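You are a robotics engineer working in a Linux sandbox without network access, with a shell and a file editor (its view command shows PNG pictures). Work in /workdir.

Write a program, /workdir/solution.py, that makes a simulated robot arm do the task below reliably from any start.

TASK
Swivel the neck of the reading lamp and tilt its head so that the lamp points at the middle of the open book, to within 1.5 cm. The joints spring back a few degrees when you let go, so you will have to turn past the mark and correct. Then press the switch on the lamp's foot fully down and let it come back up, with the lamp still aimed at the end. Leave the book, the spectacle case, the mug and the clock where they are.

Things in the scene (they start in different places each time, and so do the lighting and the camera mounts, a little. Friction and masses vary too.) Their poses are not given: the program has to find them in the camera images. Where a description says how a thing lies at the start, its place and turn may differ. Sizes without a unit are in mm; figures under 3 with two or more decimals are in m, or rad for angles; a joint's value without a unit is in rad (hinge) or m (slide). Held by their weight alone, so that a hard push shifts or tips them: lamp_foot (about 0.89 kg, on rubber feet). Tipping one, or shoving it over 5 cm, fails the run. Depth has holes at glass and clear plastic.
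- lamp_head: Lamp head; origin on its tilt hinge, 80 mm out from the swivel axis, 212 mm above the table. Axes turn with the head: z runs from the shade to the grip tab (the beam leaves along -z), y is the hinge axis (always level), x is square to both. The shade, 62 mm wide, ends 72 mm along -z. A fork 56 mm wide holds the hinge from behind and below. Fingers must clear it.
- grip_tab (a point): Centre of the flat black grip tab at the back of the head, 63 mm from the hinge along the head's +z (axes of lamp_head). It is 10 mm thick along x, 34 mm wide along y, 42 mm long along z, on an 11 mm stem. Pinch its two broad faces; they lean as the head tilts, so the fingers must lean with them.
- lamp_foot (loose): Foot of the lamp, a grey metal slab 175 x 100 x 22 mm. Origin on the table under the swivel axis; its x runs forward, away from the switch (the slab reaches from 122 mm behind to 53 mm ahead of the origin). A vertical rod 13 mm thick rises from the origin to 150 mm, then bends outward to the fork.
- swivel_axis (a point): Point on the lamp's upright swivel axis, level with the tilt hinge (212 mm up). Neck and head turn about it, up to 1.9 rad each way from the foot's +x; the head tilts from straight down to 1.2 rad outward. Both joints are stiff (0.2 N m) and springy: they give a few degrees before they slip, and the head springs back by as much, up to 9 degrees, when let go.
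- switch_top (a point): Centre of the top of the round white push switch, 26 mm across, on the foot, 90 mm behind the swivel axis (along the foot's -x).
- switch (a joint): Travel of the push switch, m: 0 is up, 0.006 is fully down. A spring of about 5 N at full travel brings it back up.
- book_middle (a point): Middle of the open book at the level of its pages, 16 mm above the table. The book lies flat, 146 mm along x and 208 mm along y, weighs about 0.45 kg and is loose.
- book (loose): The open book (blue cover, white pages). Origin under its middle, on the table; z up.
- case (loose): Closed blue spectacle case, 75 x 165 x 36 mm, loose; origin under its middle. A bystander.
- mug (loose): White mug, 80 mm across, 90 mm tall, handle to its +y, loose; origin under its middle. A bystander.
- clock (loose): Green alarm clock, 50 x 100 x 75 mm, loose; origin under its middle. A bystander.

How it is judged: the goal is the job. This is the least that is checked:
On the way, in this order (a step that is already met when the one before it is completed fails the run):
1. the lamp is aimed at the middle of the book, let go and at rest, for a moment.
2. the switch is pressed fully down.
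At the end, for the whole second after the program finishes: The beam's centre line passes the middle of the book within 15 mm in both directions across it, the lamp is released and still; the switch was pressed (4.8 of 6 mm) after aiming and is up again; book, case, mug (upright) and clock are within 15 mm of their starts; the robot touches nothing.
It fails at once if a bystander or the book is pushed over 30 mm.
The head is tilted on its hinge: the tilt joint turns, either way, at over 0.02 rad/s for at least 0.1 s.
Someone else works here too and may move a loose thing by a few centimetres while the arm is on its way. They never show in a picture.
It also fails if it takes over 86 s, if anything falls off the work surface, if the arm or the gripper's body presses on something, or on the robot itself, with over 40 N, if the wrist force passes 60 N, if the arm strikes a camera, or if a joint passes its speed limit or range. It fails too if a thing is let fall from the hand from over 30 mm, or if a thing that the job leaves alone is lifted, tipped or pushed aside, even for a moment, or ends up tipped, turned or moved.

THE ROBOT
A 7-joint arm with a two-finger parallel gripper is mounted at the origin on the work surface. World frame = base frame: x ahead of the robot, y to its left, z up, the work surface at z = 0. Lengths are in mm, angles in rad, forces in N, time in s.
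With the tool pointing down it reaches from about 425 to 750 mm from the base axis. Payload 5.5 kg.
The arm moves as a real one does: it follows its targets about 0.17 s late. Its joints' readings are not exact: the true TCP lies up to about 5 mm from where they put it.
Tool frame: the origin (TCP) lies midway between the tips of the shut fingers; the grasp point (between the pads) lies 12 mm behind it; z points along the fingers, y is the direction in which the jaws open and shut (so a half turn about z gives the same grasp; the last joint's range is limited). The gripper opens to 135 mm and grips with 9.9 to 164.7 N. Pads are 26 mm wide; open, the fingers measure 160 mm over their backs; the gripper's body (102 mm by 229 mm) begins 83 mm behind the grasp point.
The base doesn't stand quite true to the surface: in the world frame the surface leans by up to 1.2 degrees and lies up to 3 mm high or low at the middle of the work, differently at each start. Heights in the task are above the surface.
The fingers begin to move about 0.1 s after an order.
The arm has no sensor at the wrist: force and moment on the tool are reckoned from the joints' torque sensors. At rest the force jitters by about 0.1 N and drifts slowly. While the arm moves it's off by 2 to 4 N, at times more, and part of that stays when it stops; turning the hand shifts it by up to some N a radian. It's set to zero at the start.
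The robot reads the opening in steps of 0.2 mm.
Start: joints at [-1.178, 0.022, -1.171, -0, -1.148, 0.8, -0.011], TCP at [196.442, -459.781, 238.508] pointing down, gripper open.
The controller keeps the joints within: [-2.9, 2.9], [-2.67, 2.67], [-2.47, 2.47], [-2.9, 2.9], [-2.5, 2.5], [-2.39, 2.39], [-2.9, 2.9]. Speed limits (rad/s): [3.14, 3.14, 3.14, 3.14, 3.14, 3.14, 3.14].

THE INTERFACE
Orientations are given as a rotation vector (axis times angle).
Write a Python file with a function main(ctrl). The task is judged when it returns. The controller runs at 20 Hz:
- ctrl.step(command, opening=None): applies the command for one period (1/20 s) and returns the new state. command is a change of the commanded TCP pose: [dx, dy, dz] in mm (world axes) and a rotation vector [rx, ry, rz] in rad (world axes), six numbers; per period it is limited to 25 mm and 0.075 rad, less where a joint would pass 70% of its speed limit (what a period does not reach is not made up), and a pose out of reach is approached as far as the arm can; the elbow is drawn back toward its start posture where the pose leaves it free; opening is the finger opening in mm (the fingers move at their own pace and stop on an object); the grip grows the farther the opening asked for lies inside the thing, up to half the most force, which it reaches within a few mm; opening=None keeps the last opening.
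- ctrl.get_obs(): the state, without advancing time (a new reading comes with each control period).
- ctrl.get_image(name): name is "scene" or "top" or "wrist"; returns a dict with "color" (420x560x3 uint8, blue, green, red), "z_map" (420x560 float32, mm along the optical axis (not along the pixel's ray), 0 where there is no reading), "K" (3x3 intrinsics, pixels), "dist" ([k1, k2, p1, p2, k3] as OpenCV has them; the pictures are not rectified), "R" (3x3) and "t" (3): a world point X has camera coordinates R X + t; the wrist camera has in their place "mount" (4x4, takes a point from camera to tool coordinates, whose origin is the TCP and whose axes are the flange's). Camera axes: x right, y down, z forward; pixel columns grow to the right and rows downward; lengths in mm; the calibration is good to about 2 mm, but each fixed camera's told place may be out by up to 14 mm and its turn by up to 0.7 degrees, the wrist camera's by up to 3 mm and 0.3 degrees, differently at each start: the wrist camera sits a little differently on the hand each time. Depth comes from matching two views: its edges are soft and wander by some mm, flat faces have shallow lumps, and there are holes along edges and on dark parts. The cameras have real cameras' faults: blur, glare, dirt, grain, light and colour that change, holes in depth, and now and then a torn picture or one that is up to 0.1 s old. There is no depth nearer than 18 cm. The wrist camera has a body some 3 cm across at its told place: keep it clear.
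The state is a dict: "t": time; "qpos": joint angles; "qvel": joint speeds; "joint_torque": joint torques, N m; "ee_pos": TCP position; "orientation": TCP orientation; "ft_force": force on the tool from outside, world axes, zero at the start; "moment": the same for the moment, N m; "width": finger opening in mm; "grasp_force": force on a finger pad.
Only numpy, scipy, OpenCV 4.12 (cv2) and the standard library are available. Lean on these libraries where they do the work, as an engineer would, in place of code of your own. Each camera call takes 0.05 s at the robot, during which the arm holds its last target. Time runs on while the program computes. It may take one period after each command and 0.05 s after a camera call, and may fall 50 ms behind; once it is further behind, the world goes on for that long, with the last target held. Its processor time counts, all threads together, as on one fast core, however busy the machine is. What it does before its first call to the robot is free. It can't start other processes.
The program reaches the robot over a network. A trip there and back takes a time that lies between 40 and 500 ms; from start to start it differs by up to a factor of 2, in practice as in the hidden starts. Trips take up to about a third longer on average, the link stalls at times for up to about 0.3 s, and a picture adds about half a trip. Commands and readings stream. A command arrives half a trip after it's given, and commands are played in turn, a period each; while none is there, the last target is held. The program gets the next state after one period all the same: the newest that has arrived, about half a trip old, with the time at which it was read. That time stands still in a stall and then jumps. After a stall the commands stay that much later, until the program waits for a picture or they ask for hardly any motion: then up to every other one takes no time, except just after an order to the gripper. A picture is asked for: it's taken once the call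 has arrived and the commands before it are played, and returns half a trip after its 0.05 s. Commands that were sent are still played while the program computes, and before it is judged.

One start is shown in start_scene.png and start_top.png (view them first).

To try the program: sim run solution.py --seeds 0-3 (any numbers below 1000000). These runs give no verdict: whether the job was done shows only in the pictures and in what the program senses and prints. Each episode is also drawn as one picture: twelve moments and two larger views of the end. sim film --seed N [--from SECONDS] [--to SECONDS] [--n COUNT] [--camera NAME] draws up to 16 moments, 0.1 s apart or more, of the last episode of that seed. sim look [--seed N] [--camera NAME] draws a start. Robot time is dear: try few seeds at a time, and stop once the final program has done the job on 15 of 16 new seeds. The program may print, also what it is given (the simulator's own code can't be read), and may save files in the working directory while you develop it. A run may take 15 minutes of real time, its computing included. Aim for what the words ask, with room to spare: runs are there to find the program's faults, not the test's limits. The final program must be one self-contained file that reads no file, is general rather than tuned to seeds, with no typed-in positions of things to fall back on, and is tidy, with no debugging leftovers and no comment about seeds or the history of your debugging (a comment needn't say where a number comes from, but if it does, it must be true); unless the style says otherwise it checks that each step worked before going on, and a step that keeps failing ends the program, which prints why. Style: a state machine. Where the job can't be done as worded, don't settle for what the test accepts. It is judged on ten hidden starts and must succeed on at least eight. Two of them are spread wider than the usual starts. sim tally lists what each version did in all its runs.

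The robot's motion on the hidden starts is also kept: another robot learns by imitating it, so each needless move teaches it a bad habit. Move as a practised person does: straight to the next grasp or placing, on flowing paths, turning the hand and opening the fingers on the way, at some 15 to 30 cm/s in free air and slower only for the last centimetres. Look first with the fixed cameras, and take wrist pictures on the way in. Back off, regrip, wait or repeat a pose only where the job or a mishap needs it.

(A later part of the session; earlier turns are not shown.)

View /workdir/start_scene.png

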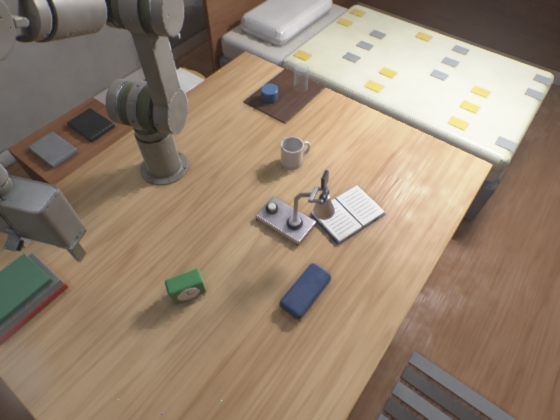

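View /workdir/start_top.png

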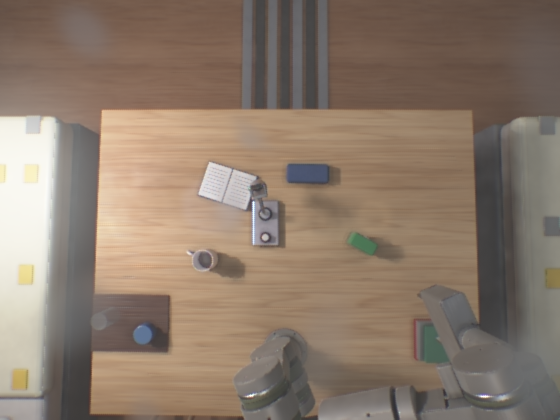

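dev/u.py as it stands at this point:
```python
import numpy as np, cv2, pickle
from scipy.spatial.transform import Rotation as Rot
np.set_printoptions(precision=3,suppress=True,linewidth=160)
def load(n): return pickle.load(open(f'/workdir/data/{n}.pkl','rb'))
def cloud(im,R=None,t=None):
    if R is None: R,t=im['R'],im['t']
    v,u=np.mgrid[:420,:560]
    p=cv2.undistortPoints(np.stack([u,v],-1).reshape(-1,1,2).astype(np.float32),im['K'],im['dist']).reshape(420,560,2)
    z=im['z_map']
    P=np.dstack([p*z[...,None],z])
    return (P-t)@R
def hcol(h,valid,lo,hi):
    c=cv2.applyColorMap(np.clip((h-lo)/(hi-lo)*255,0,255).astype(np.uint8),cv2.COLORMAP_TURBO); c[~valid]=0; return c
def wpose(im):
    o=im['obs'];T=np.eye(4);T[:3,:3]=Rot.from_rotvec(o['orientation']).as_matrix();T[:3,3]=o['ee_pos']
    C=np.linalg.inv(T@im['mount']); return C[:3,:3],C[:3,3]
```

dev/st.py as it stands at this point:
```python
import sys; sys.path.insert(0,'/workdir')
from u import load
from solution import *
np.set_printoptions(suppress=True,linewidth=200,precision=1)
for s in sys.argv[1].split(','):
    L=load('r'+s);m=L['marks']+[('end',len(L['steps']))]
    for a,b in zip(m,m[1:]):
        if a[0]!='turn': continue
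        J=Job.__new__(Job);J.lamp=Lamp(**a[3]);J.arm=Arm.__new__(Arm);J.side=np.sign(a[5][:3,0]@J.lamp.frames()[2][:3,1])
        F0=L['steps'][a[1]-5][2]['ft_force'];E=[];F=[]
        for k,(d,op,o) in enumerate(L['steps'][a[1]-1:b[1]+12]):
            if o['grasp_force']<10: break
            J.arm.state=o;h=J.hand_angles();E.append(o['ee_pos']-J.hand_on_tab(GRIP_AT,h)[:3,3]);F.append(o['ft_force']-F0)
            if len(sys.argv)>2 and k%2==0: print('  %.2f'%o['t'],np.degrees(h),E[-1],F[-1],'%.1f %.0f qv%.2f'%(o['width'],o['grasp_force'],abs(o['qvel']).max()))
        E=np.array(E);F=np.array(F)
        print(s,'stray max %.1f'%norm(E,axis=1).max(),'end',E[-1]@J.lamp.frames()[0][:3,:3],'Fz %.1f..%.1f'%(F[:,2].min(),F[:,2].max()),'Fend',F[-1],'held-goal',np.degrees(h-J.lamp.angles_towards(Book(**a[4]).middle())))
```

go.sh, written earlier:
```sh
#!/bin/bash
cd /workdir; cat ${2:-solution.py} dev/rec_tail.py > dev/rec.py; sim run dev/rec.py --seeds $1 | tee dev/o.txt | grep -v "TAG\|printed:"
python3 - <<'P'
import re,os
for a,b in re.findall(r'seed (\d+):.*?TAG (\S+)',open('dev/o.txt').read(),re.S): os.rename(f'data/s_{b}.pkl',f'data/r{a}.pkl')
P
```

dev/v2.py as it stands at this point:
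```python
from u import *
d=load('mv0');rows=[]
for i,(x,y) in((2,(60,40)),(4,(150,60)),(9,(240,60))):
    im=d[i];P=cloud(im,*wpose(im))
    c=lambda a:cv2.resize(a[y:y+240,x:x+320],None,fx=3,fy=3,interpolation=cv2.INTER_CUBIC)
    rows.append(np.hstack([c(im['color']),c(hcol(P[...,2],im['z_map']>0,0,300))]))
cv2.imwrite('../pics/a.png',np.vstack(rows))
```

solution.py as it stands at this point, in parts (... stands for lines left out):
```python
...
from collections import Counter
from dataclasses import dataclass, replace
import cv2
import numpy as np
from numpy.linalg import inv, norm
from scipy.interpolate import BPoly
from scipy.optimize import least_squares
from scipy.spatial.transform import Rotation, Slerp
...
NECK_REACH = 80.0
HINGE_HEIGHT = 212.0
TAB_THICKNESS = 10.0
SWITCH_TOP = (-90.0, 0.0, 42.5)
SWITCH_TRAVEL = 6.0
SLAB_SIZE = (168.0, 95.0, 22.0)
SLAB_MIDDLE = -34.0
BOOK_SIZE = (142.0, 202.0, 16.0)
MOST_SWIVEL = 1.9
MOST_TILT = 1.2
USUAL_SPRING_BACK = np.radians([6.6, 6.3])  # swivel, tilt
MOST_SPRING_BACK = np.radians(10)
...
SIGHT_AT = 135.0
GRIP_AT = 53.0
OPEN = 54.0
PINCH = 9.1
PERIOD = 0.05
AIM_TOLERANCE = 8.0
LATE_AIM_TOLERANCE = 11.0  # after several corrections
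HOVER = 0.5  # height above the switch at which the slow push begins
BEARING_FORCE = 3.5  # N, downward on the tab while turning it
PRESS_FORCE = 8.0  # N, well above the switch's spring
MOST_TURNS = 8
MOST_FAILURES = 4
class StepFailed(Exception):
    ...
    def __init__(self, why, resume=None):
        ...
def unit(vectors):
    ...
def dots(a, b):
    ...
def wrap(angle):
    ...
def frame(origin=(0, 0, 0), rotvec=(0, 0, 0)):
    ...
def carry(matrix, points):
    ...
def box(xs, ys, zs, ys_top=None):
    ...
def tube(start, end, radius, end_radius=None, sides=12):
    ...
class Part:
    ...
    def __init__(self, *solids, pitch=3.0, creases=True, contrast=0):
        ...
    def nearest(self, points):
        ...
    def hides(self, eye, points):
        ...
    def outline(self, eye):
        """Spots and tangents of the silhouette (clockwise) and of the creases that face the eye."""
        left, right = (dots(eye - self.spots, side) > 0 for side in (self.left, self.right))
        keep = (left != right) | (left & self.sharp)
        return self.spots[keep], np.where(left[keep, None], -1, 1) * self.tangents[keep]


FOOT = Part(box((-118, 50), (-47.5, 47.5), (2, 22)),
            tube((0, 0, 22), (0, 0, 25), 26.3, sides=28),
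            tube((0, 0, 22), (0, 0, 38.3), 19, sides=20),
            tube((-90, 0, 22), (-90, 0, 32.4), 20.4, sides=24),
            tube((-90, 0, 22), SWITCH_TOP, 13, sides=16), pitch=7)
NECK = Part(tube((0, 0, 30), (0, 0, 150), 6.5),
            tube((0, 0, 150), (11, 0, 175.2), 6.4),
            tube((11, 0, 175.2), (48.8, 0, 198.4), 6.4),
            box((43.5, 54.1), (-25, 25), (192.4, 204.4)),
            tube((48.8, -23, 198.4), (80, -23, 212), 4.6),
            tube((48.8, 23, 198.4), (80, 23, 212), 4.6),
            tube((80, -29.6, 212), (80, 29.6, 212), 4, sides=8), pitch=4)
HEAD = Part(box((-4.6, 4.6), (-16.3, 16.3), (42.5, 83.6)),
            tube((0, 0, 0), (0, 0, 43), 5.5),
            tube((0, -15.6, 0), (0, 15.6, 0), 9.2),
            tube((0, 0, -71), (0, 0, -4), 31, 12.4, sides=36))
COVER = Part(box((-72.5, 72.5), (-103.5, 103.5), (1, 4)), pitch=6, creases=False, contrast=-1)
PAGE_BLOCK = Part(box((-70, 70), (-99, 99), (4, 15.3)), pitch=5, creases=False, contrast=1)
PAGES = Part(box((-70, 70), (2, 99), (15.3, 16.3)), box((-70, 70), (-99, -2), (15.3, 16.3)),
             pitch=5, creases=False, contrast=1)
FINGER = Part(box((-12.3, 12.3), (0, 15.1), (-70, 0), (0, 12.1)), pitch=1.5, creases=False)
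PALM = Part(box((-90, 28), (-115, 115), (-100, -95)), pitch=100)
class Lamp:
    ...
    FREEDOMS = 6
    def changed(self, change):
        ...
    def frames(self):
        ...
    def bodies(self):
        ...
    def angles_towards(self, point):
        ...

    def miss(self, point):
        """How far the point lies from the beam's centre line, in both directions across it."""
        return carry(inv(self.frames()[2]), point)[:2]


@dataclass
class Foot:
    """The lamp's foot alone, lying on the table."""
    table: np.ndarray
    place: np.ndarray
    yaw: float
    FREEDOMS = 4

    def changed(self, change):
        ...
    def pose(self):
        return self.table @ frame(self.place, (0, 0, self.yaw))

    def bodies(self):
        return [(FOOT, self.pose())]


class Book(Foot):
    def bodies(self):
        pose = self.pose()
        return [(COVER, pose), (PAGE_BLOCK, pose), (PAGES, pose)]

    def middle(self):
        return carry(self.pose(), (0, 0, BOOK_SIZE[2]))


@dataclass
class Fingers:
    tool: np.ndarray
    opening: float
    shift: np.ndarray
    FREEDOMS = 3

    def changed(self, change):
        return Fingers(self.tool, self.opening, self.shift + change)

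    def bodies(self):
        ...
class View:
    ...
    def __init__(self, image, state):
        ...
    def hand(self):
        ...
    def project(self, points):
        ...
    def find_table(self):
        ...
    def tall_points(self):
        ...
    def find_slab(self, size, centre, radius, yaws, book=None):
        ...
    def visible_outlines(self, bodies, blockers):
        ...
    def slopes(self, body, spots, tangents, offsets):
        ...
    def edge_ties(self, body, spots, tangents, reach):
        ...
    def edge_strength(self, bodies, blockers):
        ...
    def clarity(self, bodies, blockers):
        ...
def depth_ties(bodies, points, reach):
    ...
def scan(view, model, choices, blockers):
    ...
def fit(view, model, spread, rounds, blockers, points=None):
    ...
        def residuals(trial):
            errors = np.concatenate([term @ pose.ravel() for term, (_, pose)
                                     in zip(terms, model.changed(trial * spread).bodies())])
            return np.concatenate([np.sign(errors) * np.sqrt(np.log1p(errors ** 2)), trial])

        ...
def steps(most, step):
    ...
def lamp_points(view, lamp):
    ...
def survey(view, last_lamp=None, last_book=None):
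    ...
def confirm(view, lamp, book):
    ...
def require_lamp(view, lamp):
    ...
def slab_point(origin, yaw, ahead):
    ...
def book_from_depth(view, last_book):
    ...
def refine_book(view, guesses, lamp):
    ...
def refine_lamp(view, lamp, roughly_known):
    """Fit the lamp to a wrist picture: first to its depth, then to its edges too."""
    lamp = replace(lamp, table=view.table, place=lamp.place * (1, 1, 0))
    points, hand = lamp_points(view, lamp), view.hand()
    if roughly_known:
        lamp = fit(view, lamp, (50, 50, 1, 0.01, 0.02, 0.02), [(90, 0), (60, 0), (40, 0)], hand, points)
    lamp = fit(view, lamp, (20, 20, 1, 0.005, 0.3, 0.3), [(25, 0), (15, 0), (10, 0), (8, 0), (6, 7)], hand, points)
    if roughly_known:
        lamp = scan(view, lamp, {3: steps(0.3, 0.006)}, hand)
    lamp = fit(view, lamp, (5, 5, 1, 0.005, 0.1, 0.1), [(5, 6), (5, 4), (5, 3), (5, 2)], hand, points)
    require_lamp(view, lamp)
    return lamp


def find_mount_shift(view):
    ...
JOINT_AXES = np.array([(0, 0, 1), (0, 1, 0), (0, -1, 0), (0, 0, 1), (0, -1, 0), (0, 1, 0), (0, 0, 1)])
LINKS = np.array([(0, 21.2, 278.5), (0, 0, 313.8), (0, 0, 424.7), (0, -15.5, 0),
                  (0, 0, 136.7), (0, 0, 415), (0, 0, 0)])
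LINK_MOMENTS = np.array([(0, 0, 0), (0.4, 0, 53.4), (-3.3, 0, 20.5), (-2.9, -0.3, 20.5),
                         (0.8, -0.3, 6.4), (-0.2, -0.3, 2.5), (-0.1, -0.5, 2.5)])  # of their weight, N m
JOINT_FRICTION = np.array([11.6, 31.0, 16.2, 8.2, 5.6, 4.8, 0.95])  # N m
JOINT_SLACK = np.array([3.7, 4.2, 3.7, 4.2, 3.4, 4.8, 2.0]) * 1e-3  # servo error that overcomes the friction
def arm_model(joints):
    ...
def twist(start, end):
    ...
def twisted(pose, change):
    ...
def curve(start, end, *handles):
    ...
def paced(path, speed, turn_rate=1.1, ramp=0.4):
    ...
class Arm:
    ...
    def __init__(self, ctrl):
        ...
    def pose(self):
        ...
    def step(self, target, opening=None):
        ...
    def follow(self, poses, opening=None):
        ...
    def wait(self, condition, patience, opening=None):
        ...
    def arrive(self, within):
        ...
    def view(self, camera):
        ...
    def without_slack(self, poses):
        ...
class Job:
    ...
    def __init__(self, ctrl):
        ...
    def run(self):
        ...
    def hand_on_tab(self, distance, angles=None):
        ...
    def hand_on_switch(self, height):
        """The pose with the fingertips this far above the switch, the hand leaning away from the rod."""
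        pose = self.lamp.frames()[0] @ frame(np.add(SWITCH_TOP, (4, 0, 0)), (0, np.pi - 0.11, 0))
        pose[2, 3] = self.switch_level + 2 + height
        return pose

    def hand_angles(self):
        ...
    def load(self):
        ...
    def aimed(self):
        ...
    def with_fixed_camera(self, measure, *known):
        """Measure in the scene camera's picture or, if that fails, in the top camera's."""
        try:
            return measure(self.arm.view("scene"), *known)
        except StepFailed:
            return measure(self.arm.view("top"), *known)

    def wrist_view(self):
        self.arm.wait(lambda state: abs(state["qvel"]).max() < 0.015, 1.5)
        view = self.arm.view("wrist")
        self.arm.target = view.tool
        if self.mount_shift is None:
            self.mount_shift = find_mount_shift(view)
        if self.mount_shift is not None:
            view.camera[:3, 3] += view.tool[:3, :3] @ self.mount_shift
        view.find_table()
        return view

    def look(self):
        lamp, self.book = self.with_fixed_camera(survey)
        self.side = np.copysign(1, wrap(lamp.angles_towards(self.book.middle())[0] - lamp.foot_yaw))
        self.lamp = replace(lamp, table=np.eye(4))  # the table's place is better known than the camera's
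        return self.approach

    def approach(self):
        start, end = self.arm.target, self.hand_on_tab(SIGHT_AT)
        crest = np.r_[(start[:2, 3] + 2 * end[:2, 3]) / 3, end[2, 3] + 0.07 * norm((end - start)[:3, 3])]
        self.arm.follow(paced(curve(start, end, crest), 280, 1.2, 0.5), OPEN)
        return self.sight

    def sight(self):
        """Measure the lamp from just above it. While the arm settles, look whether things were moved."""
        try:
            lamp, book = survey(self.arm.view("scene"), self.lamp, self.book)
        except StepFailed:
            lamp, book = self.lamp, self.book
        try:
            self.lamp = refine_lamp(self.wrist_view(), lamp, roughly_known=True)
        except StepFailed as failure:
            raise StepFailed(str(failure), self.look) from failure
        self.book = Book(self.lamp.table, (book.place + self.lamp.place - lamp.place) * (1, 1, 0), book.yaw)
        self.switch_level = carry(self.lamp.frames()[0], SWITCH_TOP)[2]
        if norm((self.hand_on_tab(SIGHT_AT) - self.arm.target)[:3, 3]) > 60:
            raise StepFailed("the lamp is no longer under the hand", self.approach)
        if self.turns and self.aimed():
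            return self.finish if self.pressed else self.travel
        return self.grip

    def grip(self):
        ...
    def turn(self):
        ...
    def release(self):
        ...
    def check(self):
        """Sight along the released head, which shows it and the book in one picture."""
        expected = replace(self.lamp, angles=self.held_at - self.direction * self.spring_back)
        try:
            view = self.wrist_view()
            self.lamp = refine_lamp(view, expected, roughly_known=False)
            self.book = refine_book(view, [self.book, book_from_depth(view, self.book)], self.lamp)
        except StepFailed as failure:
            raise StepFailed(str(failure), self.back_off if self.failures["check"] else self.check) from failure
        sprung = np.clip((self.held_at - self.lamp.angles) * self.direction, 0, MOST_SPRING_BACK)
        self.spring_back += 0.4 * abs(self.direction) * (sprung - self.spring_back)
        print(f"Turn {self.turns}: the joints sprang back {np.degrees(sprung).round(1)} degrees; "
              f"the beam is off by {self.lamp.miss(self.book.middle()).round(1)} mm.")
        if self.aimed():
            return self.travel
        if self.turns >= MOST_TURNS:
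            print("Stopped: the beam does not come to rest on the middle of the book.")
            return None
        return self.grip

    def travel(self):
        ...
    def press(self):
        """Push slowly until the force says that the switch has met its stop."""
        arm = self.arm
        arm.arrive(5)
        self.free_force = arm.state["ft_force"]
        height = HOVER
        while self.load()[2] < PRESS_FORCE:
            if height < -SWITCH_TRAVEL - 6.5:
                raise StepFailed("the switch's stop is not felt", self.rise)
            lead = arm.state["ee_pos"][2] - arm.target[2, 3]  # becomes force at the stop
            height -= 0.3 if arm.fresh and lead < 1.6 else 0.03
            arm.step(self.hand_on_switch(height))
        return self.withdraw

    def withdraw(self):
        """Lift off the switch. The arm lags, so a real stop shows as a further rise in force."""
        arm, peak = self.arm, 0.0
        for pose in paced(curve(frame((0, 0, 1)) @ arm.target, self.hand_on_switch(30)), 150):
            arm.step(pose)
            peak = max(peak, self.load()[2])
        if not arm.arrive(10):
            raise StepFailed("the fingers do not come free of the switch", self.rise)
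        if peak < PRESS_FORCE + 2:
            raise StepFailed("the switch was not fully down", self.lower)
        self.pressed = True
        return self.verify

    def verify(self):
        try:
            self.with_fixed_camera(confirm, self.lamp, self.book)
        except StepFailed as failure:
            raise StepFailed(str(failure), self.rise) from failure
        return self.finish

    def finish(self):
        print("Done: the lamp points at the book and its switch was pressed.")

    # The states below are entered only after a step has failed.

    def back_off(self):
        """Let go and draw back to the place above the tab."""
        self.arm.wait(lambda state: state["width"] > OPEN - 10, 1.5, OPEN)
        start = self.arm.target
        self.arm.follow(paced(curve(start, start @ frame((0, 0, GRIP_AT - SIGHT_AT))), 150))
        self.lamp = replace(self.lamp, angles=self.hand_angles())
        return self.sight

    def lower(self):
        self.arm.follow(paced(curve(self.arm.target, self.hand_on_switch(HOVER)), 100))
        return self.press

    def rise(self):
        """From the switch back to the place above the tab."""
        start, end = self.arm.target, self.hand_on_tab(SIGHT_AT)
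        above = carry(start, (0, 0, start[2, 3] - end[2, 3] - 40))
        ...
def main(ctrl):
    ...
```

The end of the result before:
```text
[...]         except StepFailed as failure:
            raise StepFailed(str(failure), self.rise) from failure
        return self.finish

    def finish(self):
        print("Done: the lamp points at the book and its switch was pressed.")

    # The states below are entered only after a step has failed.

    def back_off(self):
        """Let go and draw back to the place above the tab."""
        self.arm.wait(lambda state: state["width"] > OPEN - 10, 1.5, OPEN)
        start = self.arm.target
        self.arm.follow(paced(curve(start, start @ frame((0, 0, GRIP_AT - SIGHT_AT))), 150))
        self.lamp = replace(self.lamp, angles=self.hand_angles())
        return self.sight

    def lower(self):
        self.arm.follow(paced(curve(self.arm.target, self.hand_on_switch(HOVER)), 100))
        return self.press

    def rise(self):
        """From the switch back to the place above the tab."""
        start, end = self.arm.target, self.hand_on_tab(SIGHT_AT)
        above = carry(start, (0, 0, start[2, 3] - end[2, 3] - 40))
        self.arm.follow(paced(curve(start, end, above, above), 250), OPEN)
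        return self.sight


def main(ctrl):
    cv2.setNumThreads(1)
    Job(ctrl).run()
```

```bash
cd /workdir; python3 - <<'E'
s=open('solution.py').read()
def rep(a,b):
    global s
    assert s.count(a)==1,(a,s.count(a)); s=s.replace(a,b)
rep('''class Foot:
    """The lamp's foot alone, lying on the table."""''','''class Slab:
    """A thing that lies flat on the table."""''')
rep('''(0, 0, self.yaw))

    def bodies(self):
        return [(FOOT''','''(0, 0, self.yaw))


class Foot(Slab):
    def bodies(self):
        return [(FOOT''')
rep("class Book(Foot):","class Book(Slab):")
rep('''FOOT = Part(''','''# ---------------------------------------------------------------- models
# A model has FREEDOMS values (x, y, z, then its angles), can be `changed` by adding to them,
# and lists its `bodies` as pairs of a part and its frame.

FOOT = Part(''')
rep('''class Fingers:
''','''class Fingers:
    """The two fingers, shifted in the tool frame from where the robot puts them."""
''')
rep('''        self.arm.target = view.tool
''','')
rep('''            raise StepFailed(str(failure), self.look) from failure
''','''            raise StepFailed(str(failure), self.look) from failure
        self.arm.target = self.arm.pose()  # commands that were cut short are not made up
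''')
rep('''        pose = self.lamp.frames()[0] @ frame(np.add(SWITCH_TOP, (4, 0, 0)), (0, np.pi - 0.11, 0))
        pose[2, 3] = self.switch_level + 2 + height
''','''        swivel = wrap(self.lamp.angles[0] - self.lamp.foot_yaw)
        aside = swivel - np.clip(swivel, -1.4, 1.4)  # keeps the hand clear of a head swung far round
        pose = self.lamp.frames()[0] @ frame(SWITCH_TOP, (0, 0, aside)) @ frame((4, 0, 0), (0, np.pi - 0.11, 0))
        pose[2, 3] = self.switch_level + 2 + height  # the leaning tips' rear edge touches first
''')
rep("height -= 0.3 if arm.fresh and lead < 1.6 else 0.03","height -= 0.3 if arm.fresh and lead < 1.7 else 0.05")
rep("+= 0.4 * abs","+= 0.7 * abs")
rep('''        self.pressed = True
''','''        print(f"The switch met its stop, pressed with up to {peak:.0f} N.")
        self.pressed = True
''')
rep('''    def finish(self):
''','''    def finish(self):
''')
rep('''    def lower(self):
''','''    def lower(self):
        """Down to the switch for another push."""
''')
rep('''    def wrist_view(self):
''','''    def wrist_view(self):
        """A wrist picture taken at rest, with the camera's place on the hand corrected."""
''')
rep('''    def approach(self):
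''','''    def approach(self):
        """Arc to a place just above the tab, turning the hand and narrowing the fingers on the way."""
''')
rep('''            return np.concatenate([np.sign(errors) * np.sqrt(np.log1p(errors ** 2)), trial])''','''            return np.concatenate([np.sign(errors) * np.sqrt(np.log1p(errors ** 2)), trial])  # Cauchy loss''')
rep('''    lamp = fit(view, lamp, (20, 20, 1, 0.005, 0.3, 0.3), [(25, 0), (15, 0), (10, 0), (8, 0), (6, 7)], hand, points)''','''    lamp = fit(view, lamp, (20, 20, 1, 0.005, 0.3, 0.3), [(25, 0), (15, 0), (10, 0), (8, 0), (6, 7)],
               hand, points)''')
open('solution.py','w').write(s)
E
cat > dev/pr.py <<'E'
import sys
from u import *
for s in sys.argv[1].split(','):
    L=load('r'+s);m={x[0]:x for x in L['marks']};S=[x[2] for x in L['steps'][m['press'][1]-5:m['verify'][1]]]
    c=[i for i,o in enumerate(S) if o['grasp_force']>.2];z=[o['ee_pos'][2] for o in S]
    print(s,'travel from first touch %.1f..%.1f'%(z[c[0]]-min(z),z[c[0]-1]-min(z)),'stop below hover %.1f'%(m['press'][5][2,3]-min(z)),'time on stop %.2f'%(.05*sum(o['grasp_force']>3.2 for o in S)))
E
cat solution.py dev/audit_tail.py > dev/aud.py; dev/go.sh 14-17 dev/aud.py | grep -v drawn; cd dev; python3 st.py 14,15,16,17; python3 pr.py 14,15,16,17
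```

```text
seed 14: ran (21.81 s, 0.92 s of it while the program computed)
  peaks (forces smoothed over 0.04 s; joint_speed as a share of its limit): {'wrist_N': 19.33, 'joint_speed': 0.56}
    Turn 1: the joints sprang back [6.4 7.1] degrees; the beam is off by [ 3.9 -0.2] mm.
    The switch met its stop, pressed with up to 19 N.
    Done: the lamp points at the book and its switch was pressed.
    AUDIT miss [ 4.1 -2. ] [-42.9  38.7] was [-43.   38.9] [ 177.  -167.2   -1.6]
    AUDIT miss [ 4.9 -3. ] [-43.   38.5] was [-43.   38.9] [ 175.7 -167.9   -1. ]
    look@0.0 approach@0.4 sight@3.5 grip@4.4 turn@6.0 release@8.8 check@9.4 travel@9.9 press@12.1 withdraw@13.6 verify@14.3 rise@14.6
    qmax [1.18 0.39 1.87 0.81 1.28 0.88 1.73]
seed 15: ran (21.78 s, 0.79 s of it while the program computed)
  peaks (forces smoothed over 0.04 s; joint_speed as a share of its limit): {'wrist_N': 21.42, 'joint_speed': 0.53}
    Turn 1: the joints sprang back [6.8 6.6] degrees; the beam is off by [-0.5  0.1] mm.
    The switch met its stop, pressed with up to 20 N.
    Done: the lamp points at the book and its switch was pressed.
    AUDIT miss [-0.  -1.8] [-58.3  33.1] was [-58.2  33.4] [ 108.  -178.4   -1.2]
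    AUDIT miss [ 0.6 -2.4] [-58.3  33. ] was [-58.2  33.4] [ 107.6 -178.6   -1.1]
    look@0.0 approach@0.3 sight@3.3 grip@4.1 turn@5.7 release@8.3 check@9.0 travel@9.6 press@11.8 withdraw@13.6 verify@14.4 rise@14.7
    qmax [1.18 0.44 1.85 0.71 1.3  1.05 1.35]
seed 16: ran (21.85 s, 0.81 s of it while the program computed)
  peaks (forces smoothed over 0.04 s; joint_speed as a share of its limit): {'wrist_N': 23.74, 'joint_speed': 0.45}
    Turn 1: the joints sprang back [6.5 7. ] degrees; the beam is off by [2.6 3. ] mm.
    The switch met its stop, pressed with up to 23 N.
    Done: the lamp points at the book and its switch was pressed.
    AUDIT miss [3.9 0.1] [-59.5  28.8] was [-59.5  29.2] [  97.7 -166.1   -1. ]
    AUDIT miss [4.6 3.9] [-59.5  28.9] was [-59.5  29.2] [ 101.6 -165.1   -0.8]
    look@0.0 approach@0.3 sight@3.3 grip@4.2 turn@5.8 release@8.7 check@9.3 travel@9.8 press@12.0 withdraw@13.8 verify@14.7 rise@14.9
    qmax [1.18 0.38 1.67 0.64 1.26 0.91 1.44]
seed 17: ran (21.27 s, 0.82 s of it while the program computed)
  peaks (forces smoothed over 0.04 s; joint_speed as a share of its limit): {'wrist_N': 23.84, 'joint_speed': 0.46}
    Turn 1: the joints sprang back [6.7 7.4] degrees; the beam is off by [ 2.4 -1.3] mm.
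    The switch met its stop, pressed with up to 22 N.
    Done: the lamp points at the book and its switch was pressed.
    AUDIT miss [ 2.2 -2.7] [-57.7  30.4] was [-58.   30.6] [ 104.2 -169.6   -2.5]
    AUDIT miss [ 1.7 -3. ] [-57.5  30.3] was [-58.   30.6] [ 103.8 -168.2   -2.1]
    look@0.0 approach@0.3 sight@3.1 grip@4.0 turn@5.6 release@8.1 check@8.7 travel@9.3 press@11.5 withdraw@12.9 verify@13.7 rise@14.0
    qmax [1.18 0.31 1.8  0.71 1.24 0.98 1.59]
4 run
14 stray max 2.0 end [-1.3 -0.5 -0.5] Fz -0.1..7.7 Fend [ 1.5 -0.3 -0.1] held-goal [-6.5  6.2]
15 stray max 2.0 end [ 1.   0.3 -0.8] Fz -5.0..4.9 Fend [ 1.6 -2.6  4.9] held-goal [-6.5  6.5]
16 stray max 1.9 end [ 0.3 -0.2 -0.3] Fz -2.2..4.7 Fend [ 3.5 -4.   2.9] held-goal [-6.3  6.3]
17 stray max 1.7 end [0.5 0.3 0.9] Fz -3.7..5.3 Fend [ 1.8 -1.1 -1.9] held-goal [-6.3  6.4]
14 travel from first touch 6.2..6.8 stop below hover 5.0 time on stop 0.50
15 travel from first touch 6.6..6.8 stop below hover 5.9 time on stop 0.45
16 travel from first touch 6.7..6.8 stop below hover 6.3 time on stop 0.50
17 travel from first touch 6.5..7.3 stop below hover 4.2 time on stop 0.50
```

```bash
cd /workdir; sim run solution.py --seeds 100-107 | grep -v "printed:"
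```

```text
seed 100: ran (15.65 s, 0.55 s of it while the program computed)
  peaks (forces smoothed over 0.04 s; joint_speed as a share of its limit): {'wrist_N': 21.59, 'joint_speed': 0.29}
    Turn 1: the joints sprang back [6.8 7.5] degrees; the beam is off by [2.5 0.1] mm.
    The switch met its stop, pressed with up to 21 N.
    Done: the lamp points at the book and its switch was pressed.
seed 101: ran (15.18 s, 0.57 s of it while the program computed)
  peaks (forces smoothed over 0.04 s; joint_speed as a share of its limit): {'wrist_N': 21.04, 'joint_speed': 0.3}
    Turn 1: the joints sprang back [6.7 6.7] degrees; the beam is off by [-0.4 -0.7] mm.
    The switch met its stop, pressed with up to 20 N.
    Done: the lamp points at the book and its switch was pressed.
seed 102: ran (16.72 s, 0.57 s of it while the program computed)
  peaks (forces smoothed over 0.04 s; joint_speed as a share of its limit): {'wrist_N': 19.39, 'joint_speed': 0.29}
    Turn 1: the joints sprang back [6.7 6.7] degrees; the beam is off by [-2.1 -1.1] mm.
    The switch met its stop, pressed with up to 20 N.
    Done: the lamp points at the book and its switch was pressed.
seed 103: ran (15.76 s, 0.5 s of it while the program computed)
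  peaks (forces smoothed over 0.04 s; joint_speed as a share of its limit): {'wrist_N': 21.16, 'joint_speed': 0.24}
    Turn 1: the joints sprang back [6.5 5.6] degrees; the beam is off by [-4.3 -1.8] mm.
    The switch met its stop, pressed with up to 20 N.
    Done: the lamp points at the book and its switch was pressed.
seed 104: ran (16.07 s, 0.61 s of it while the program computed)
  peaks (forces smoothed over 0.04 s; joint_speed as a share of its limit): {'wrist_N': 20.01, 'joint_speed': 0.29}
    Turn 1: the joints sprang back [6.3 5.5] degrees; the beam is off by [-5.7 -0.8] mm.
    The switch met its stop, pressed with up to 20 N.
    Done: the lamp points at the book and its switch was pressed.
seed 105: ran (15.88 s, 0.57 s of it while the program computed)
  peaks (forces smoothed over 0.04 s; joint_speed as a share of its limit): {'wrist_N': 20.94, 'joint_speed': 0.26}
    Turn 1: the joints sprang back [6.6 6.2] degrees; the beam is off by [-3.2 -0.6] mm.
    The switch met its stop, pressed with up to 19 N.
    Done: the lamp points at the book and its switch was pressed.
seed 106: ran (16.88 s, 0.57 s of it while the program computed)
  peaks (forces smoothed over 0.04 s; joint_speed as a share of its limit): {'wrist_N': 20.61, 'joint_speed': 0.32}
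    Turn 1: the joints sprang back [6.5 6.5] degrees; the beam is off by [ 1.2 -1. ] mm.
    The switch met its stop, pressed with up to 20 N.
    Done: the lamp points at the book and its switch was pressed.
seed 107: ran (16.41 s, 0.54 s of it while the program computed)
  peaks (forces smoothed over 0.04 s; joint_speed as a share of its limit): {'wrist_N': 24.52, 'joint_speed': 0.26}
    Turn 1: the joints sprang back [6.1 5.7] degrees; the beam is off by [-0.5 -4.1] mm.
    The switch met its stop, pressed with up to 25 N.
    Done: the lamp points at the book and its switch was pressed.
seed 100 drawn, picture: /workdir/pics/film_44_100.png
seed 101 drawn, picture: /workdir/pics/film_44_101.png
seed 102 drawn, picture: /workdir/pics/film_44_102.png
seed 103 drawn, picture: /workdir/pics/film_44_103.png
seed 104 drawn, picture: /workdir/pics/film_44_104.png
seed 105 drawn, picture: /workdir/pics/film_44_105.png
seed 106 drawn, picture: /workdir/pics/film_44_106.png
seed 107 drawn, picture: /workdir/pics/film_44_107.png
8 run
```

```bash
cd /workdir; sim run solution.py --seeds 108-115 | grep -v "printed:\|drawn"; python3 - <<'E'
import cv2,glob,numpy as np
o=[]
for s in range(100,116):
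    im=cv2.imread(glob.glob(f'pics/film_*_{s}.png')[0]);a=im[0:225,0:300];b=im[450:675,900:1200]
    d=np.dstack([a[...,2],a[...,2],b[...,2]])[50:215,60:250];d=cv2.resize(d,None,fx=2.5,fy=2.5,interpolation=cv2.INTER_CUBIC);d=cv2.convertScaleAbs(d,alpha=1.3)
    cv2.putText(d,str(s),(400,30),0,.9,(0,255,255),2);o.append(d)
cv2.imwrite('pics/a.png',np.vstack([np.hstack(o[i:i+4]) for i in range(0,16,4)]))
E
```

View /workdir/pics/a.png

View /workdir/pics/film_44_104.png

```text
seed 108: ran (16.52 s, 0.57 s of it while the program computed)
  peaks (forces smoothed over 0.04 s; joint_speed as a share of its limit): {'wrist_N': 20.43, 'joint_speed': 0.31}
    Turn 1: the joints sprang back [6.7 5.7] degrees; the beam is off by [-3.4  0.6] mm.
    The switch met its stop, pressed with up to 21 N.
    Done: the lamp points at the book and its switch was pressed.
seed 109: ran (16.38 s, 0.57 s of it while the program computed)
  peaks (forces smoothed over 0.04 s; joint_speed as a share of its limit): {'wrist_N': 20.51, 'joint_speed': 0.28}
    Turn 1: the joints sprang back [6.5 7.1] degrees; the beam is off by [3.8 0.4] mm.
    The switch met its stop, pressed with up to 20 N.
    Done: the lamp points at the book and its switch was pressed.
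seed 110: ran (16.5 s, 0.53 s of it while the program computed)
  peaks (forces smoothed over 0.04 s; joint_speed as a share of its limit): {'wrist_N': 18.02, 'joint_speed': 0.3}
    Turn 1: the joints sprang back [6.5 6.8] degrees; the beam is off by [-0.   0.6] mm.
    The switch met its stop, pressed with up to 18 N.
    Done: the lamp points at the book and its switch was pressed.
seed 111: ran (15.62 s, 0.56 s of it while the program computed)
  peaks (forces smoothed over 0.04 s; joint_speed as a share of its limit): {'wrist_N': 22.79, 'joint_speed': 0.37}
    Turn 1: the joints sprang back [6.4 6.3] degrees; the beam is off by [ 1.5 -0.3] mm.
    The switch met its stop, pressed with up to 21 N.
    Done: the lamp points at the book and its switch was pressed.
seed 112: ran (16.82 s, 0.62 s of it while the program computed)
  peaks (forces smoothed over 0.04 s; joint_speed as a share of its limit): {'wrist_N': 21.86, 'joint_speed': 0.33}
    Turn 1: the joints sprang back [6.1 5.8] degrees; the beam is off by [-2.2 -1.6] mm.
    The switch met its stop, pressed with up to 22 N.
    Done: the lamp points at the book and its switch was pressed.
seed 113: ran (15.5 s, 0.58 s of it while the program computed)
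  peaks (forces smoothed over 0.04 s; joint_speed as a share of its limit): {'wrist_N': 18.4, 'joint_speed': 0.31}
    Turn 1: the joints sprang back [6.  6.3] degrees; the beam is off by [-1.2  2.8] mm.
    The switch met its stop, pressed with up to 19 N.
    Done: the lamp points at the book and its switch was pressed.
seed 114: ran (15.6 s, 0.56 s of it while the program computed)
  peaks (forces smoothed over 0.04 s; joint_speed as a share of its limit): {'wrist_N': 20.59, 'joint_speed': 0.31}
    Turn 1: the joints sprang back [6.4 6.3] degrees; the beam is off by [-0.7  0.4] mm.
    The switch met its stop, pressed with up to 19 N.
    Done: the lamp points at the book and its switch was pressed.
seed 115: ran (17.07 s, 0.5 s of it while the program computed)
  peaks (forces smoothed over 0.04 s; joint_speed as a share of its limit): {'wrist_N': 22.42, 'joint_speed': 0.26}
    Turn 1: the joints sprang back [6.1 5. ] degrees; the beam is off by [-5.8 -2.5] mm.
    The switch met its stop, pressed with up to 22 N.
    Done: the lamp points at the book and its switch was pressed.
8 run
```

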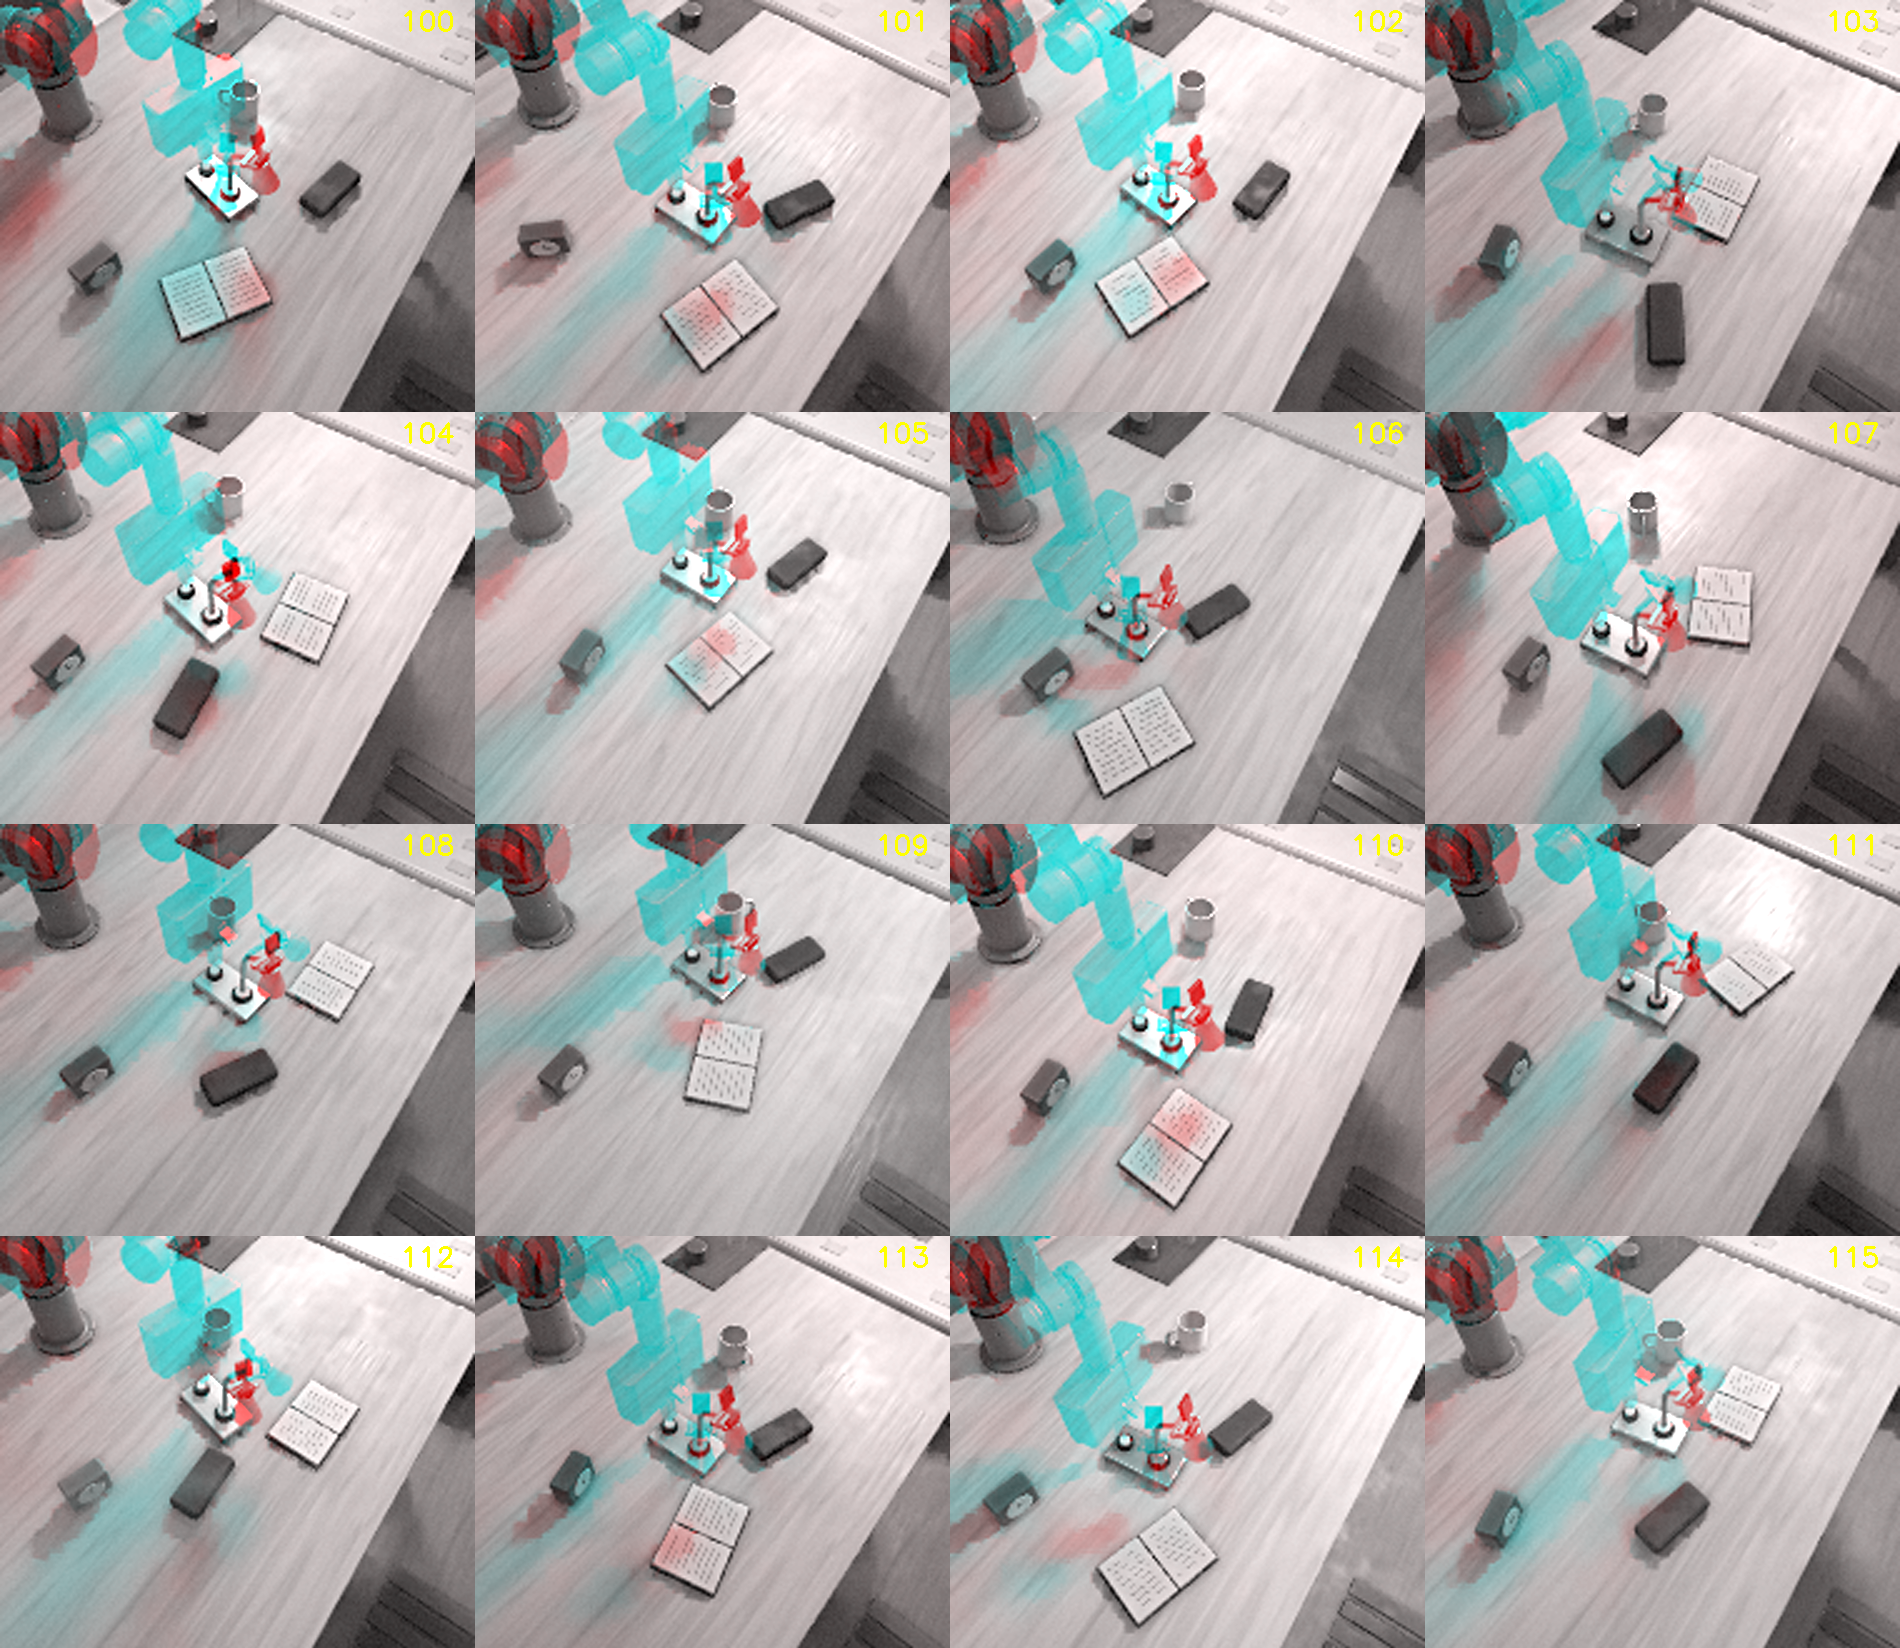

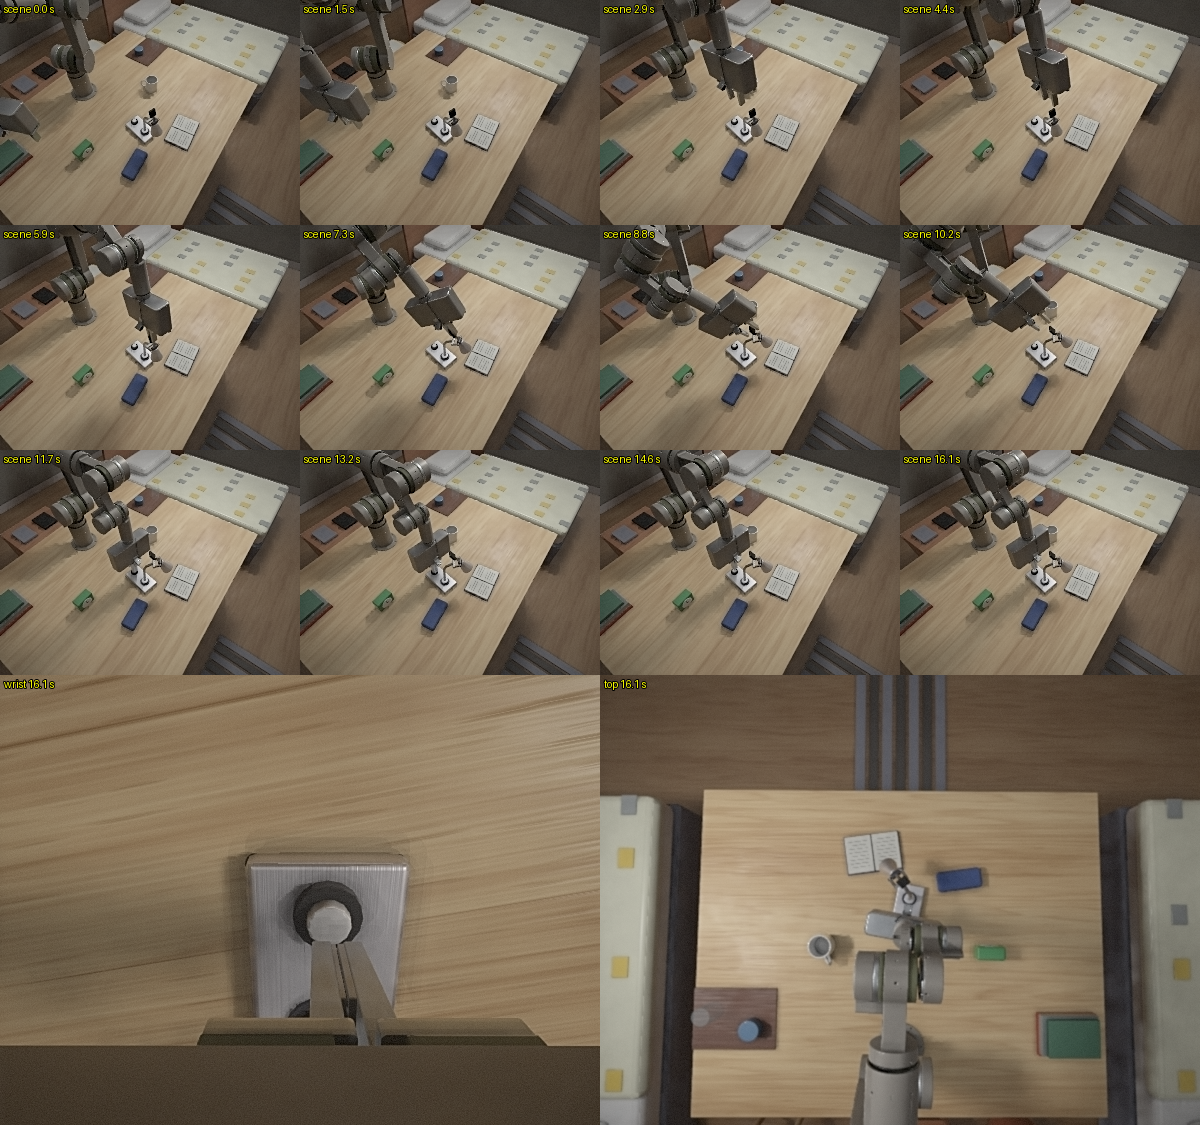

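```bash
cd /workdir; sim tally | tail -30; grep -niE "seed|pickle|open\(|debug|/workdir" solution.py; grep -n "print(" solution.py; python3 -c "import solution" && wc -l solution.py
```

```text
version 1, dev/cap0.py: 2 runs, on seeds 0-1; peak wrist force 0 N, highest fall 0 mm, largest shift of a thing to be left alone 0 mm
version 2, dev/cap0.py: 10 runs, on seeds 2-11; peak wrist force 0 N, highest fall 0 mm, largest shift of a thing to be left alone 0 mm
version 3, dev/cap1.py: 1 runs, on seeds 0; peak wrist force 2 N, highest fall 0 mm, largest shift of a thing to be left alone 0 mm
version 4, dev/rec.py: 1 runs, on seeds 0; peak wrist force 29 N, highest fall 0 mm, largest shift of a thing to be left alone 0 mm
version 5, dev/rec.py: 4 runs, on seeds 1-4; peak wrist force 26 N, highest fall 0 mm, largest shift of a thing to be left alone 4 mm
version 6, dev/rec.py: 10 runs, on seeds 1-3,5-11; peak wrist force 38 N, highest fall 0 mm, largest shift of a thing to be left alone 4 mm
version 7, dev/rec.py: 2 runs, on seeds 7-8; peak wrist force 38 N, highest fall 0 mm, largest shift of a thing to be left alone 0 mm
version 8, dev/rec.py: 2 runs, on seeds 12-13; peak wrist force 20 N, highest fall 0 mm, largest shift of a thing to be left alone 0 mm
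version 9, dev/rec.py: 4 runs, on seeds 14-17; peak wrist force 24 N, highest fall 0 mm, largest shift of a thing to be left alone 0 mm
version 10, solution.py as it stands: 16 runs, on seeds 100-115; peak wrist force 24 N, highest fall 0 mm, largest shift of a thing to be left alone 0 mm
695:                print(f"{name}: {failure}")
698:                    print(f"Stopped: '{name}' keeps failing.")
832:        print(f"Turn {self.turns}: the joints sprang back {np.degrees(sprung).round(1)} degrees; "
837:            print("Stopped: the beam does not come to rest on the middle of the book.")
876:        print(f"The switch met its stop, pressed with up to {peak:.0f} N.")
888:        print("Done: the lamp points at the book and its switch was pressed.")
915 solution.py
```

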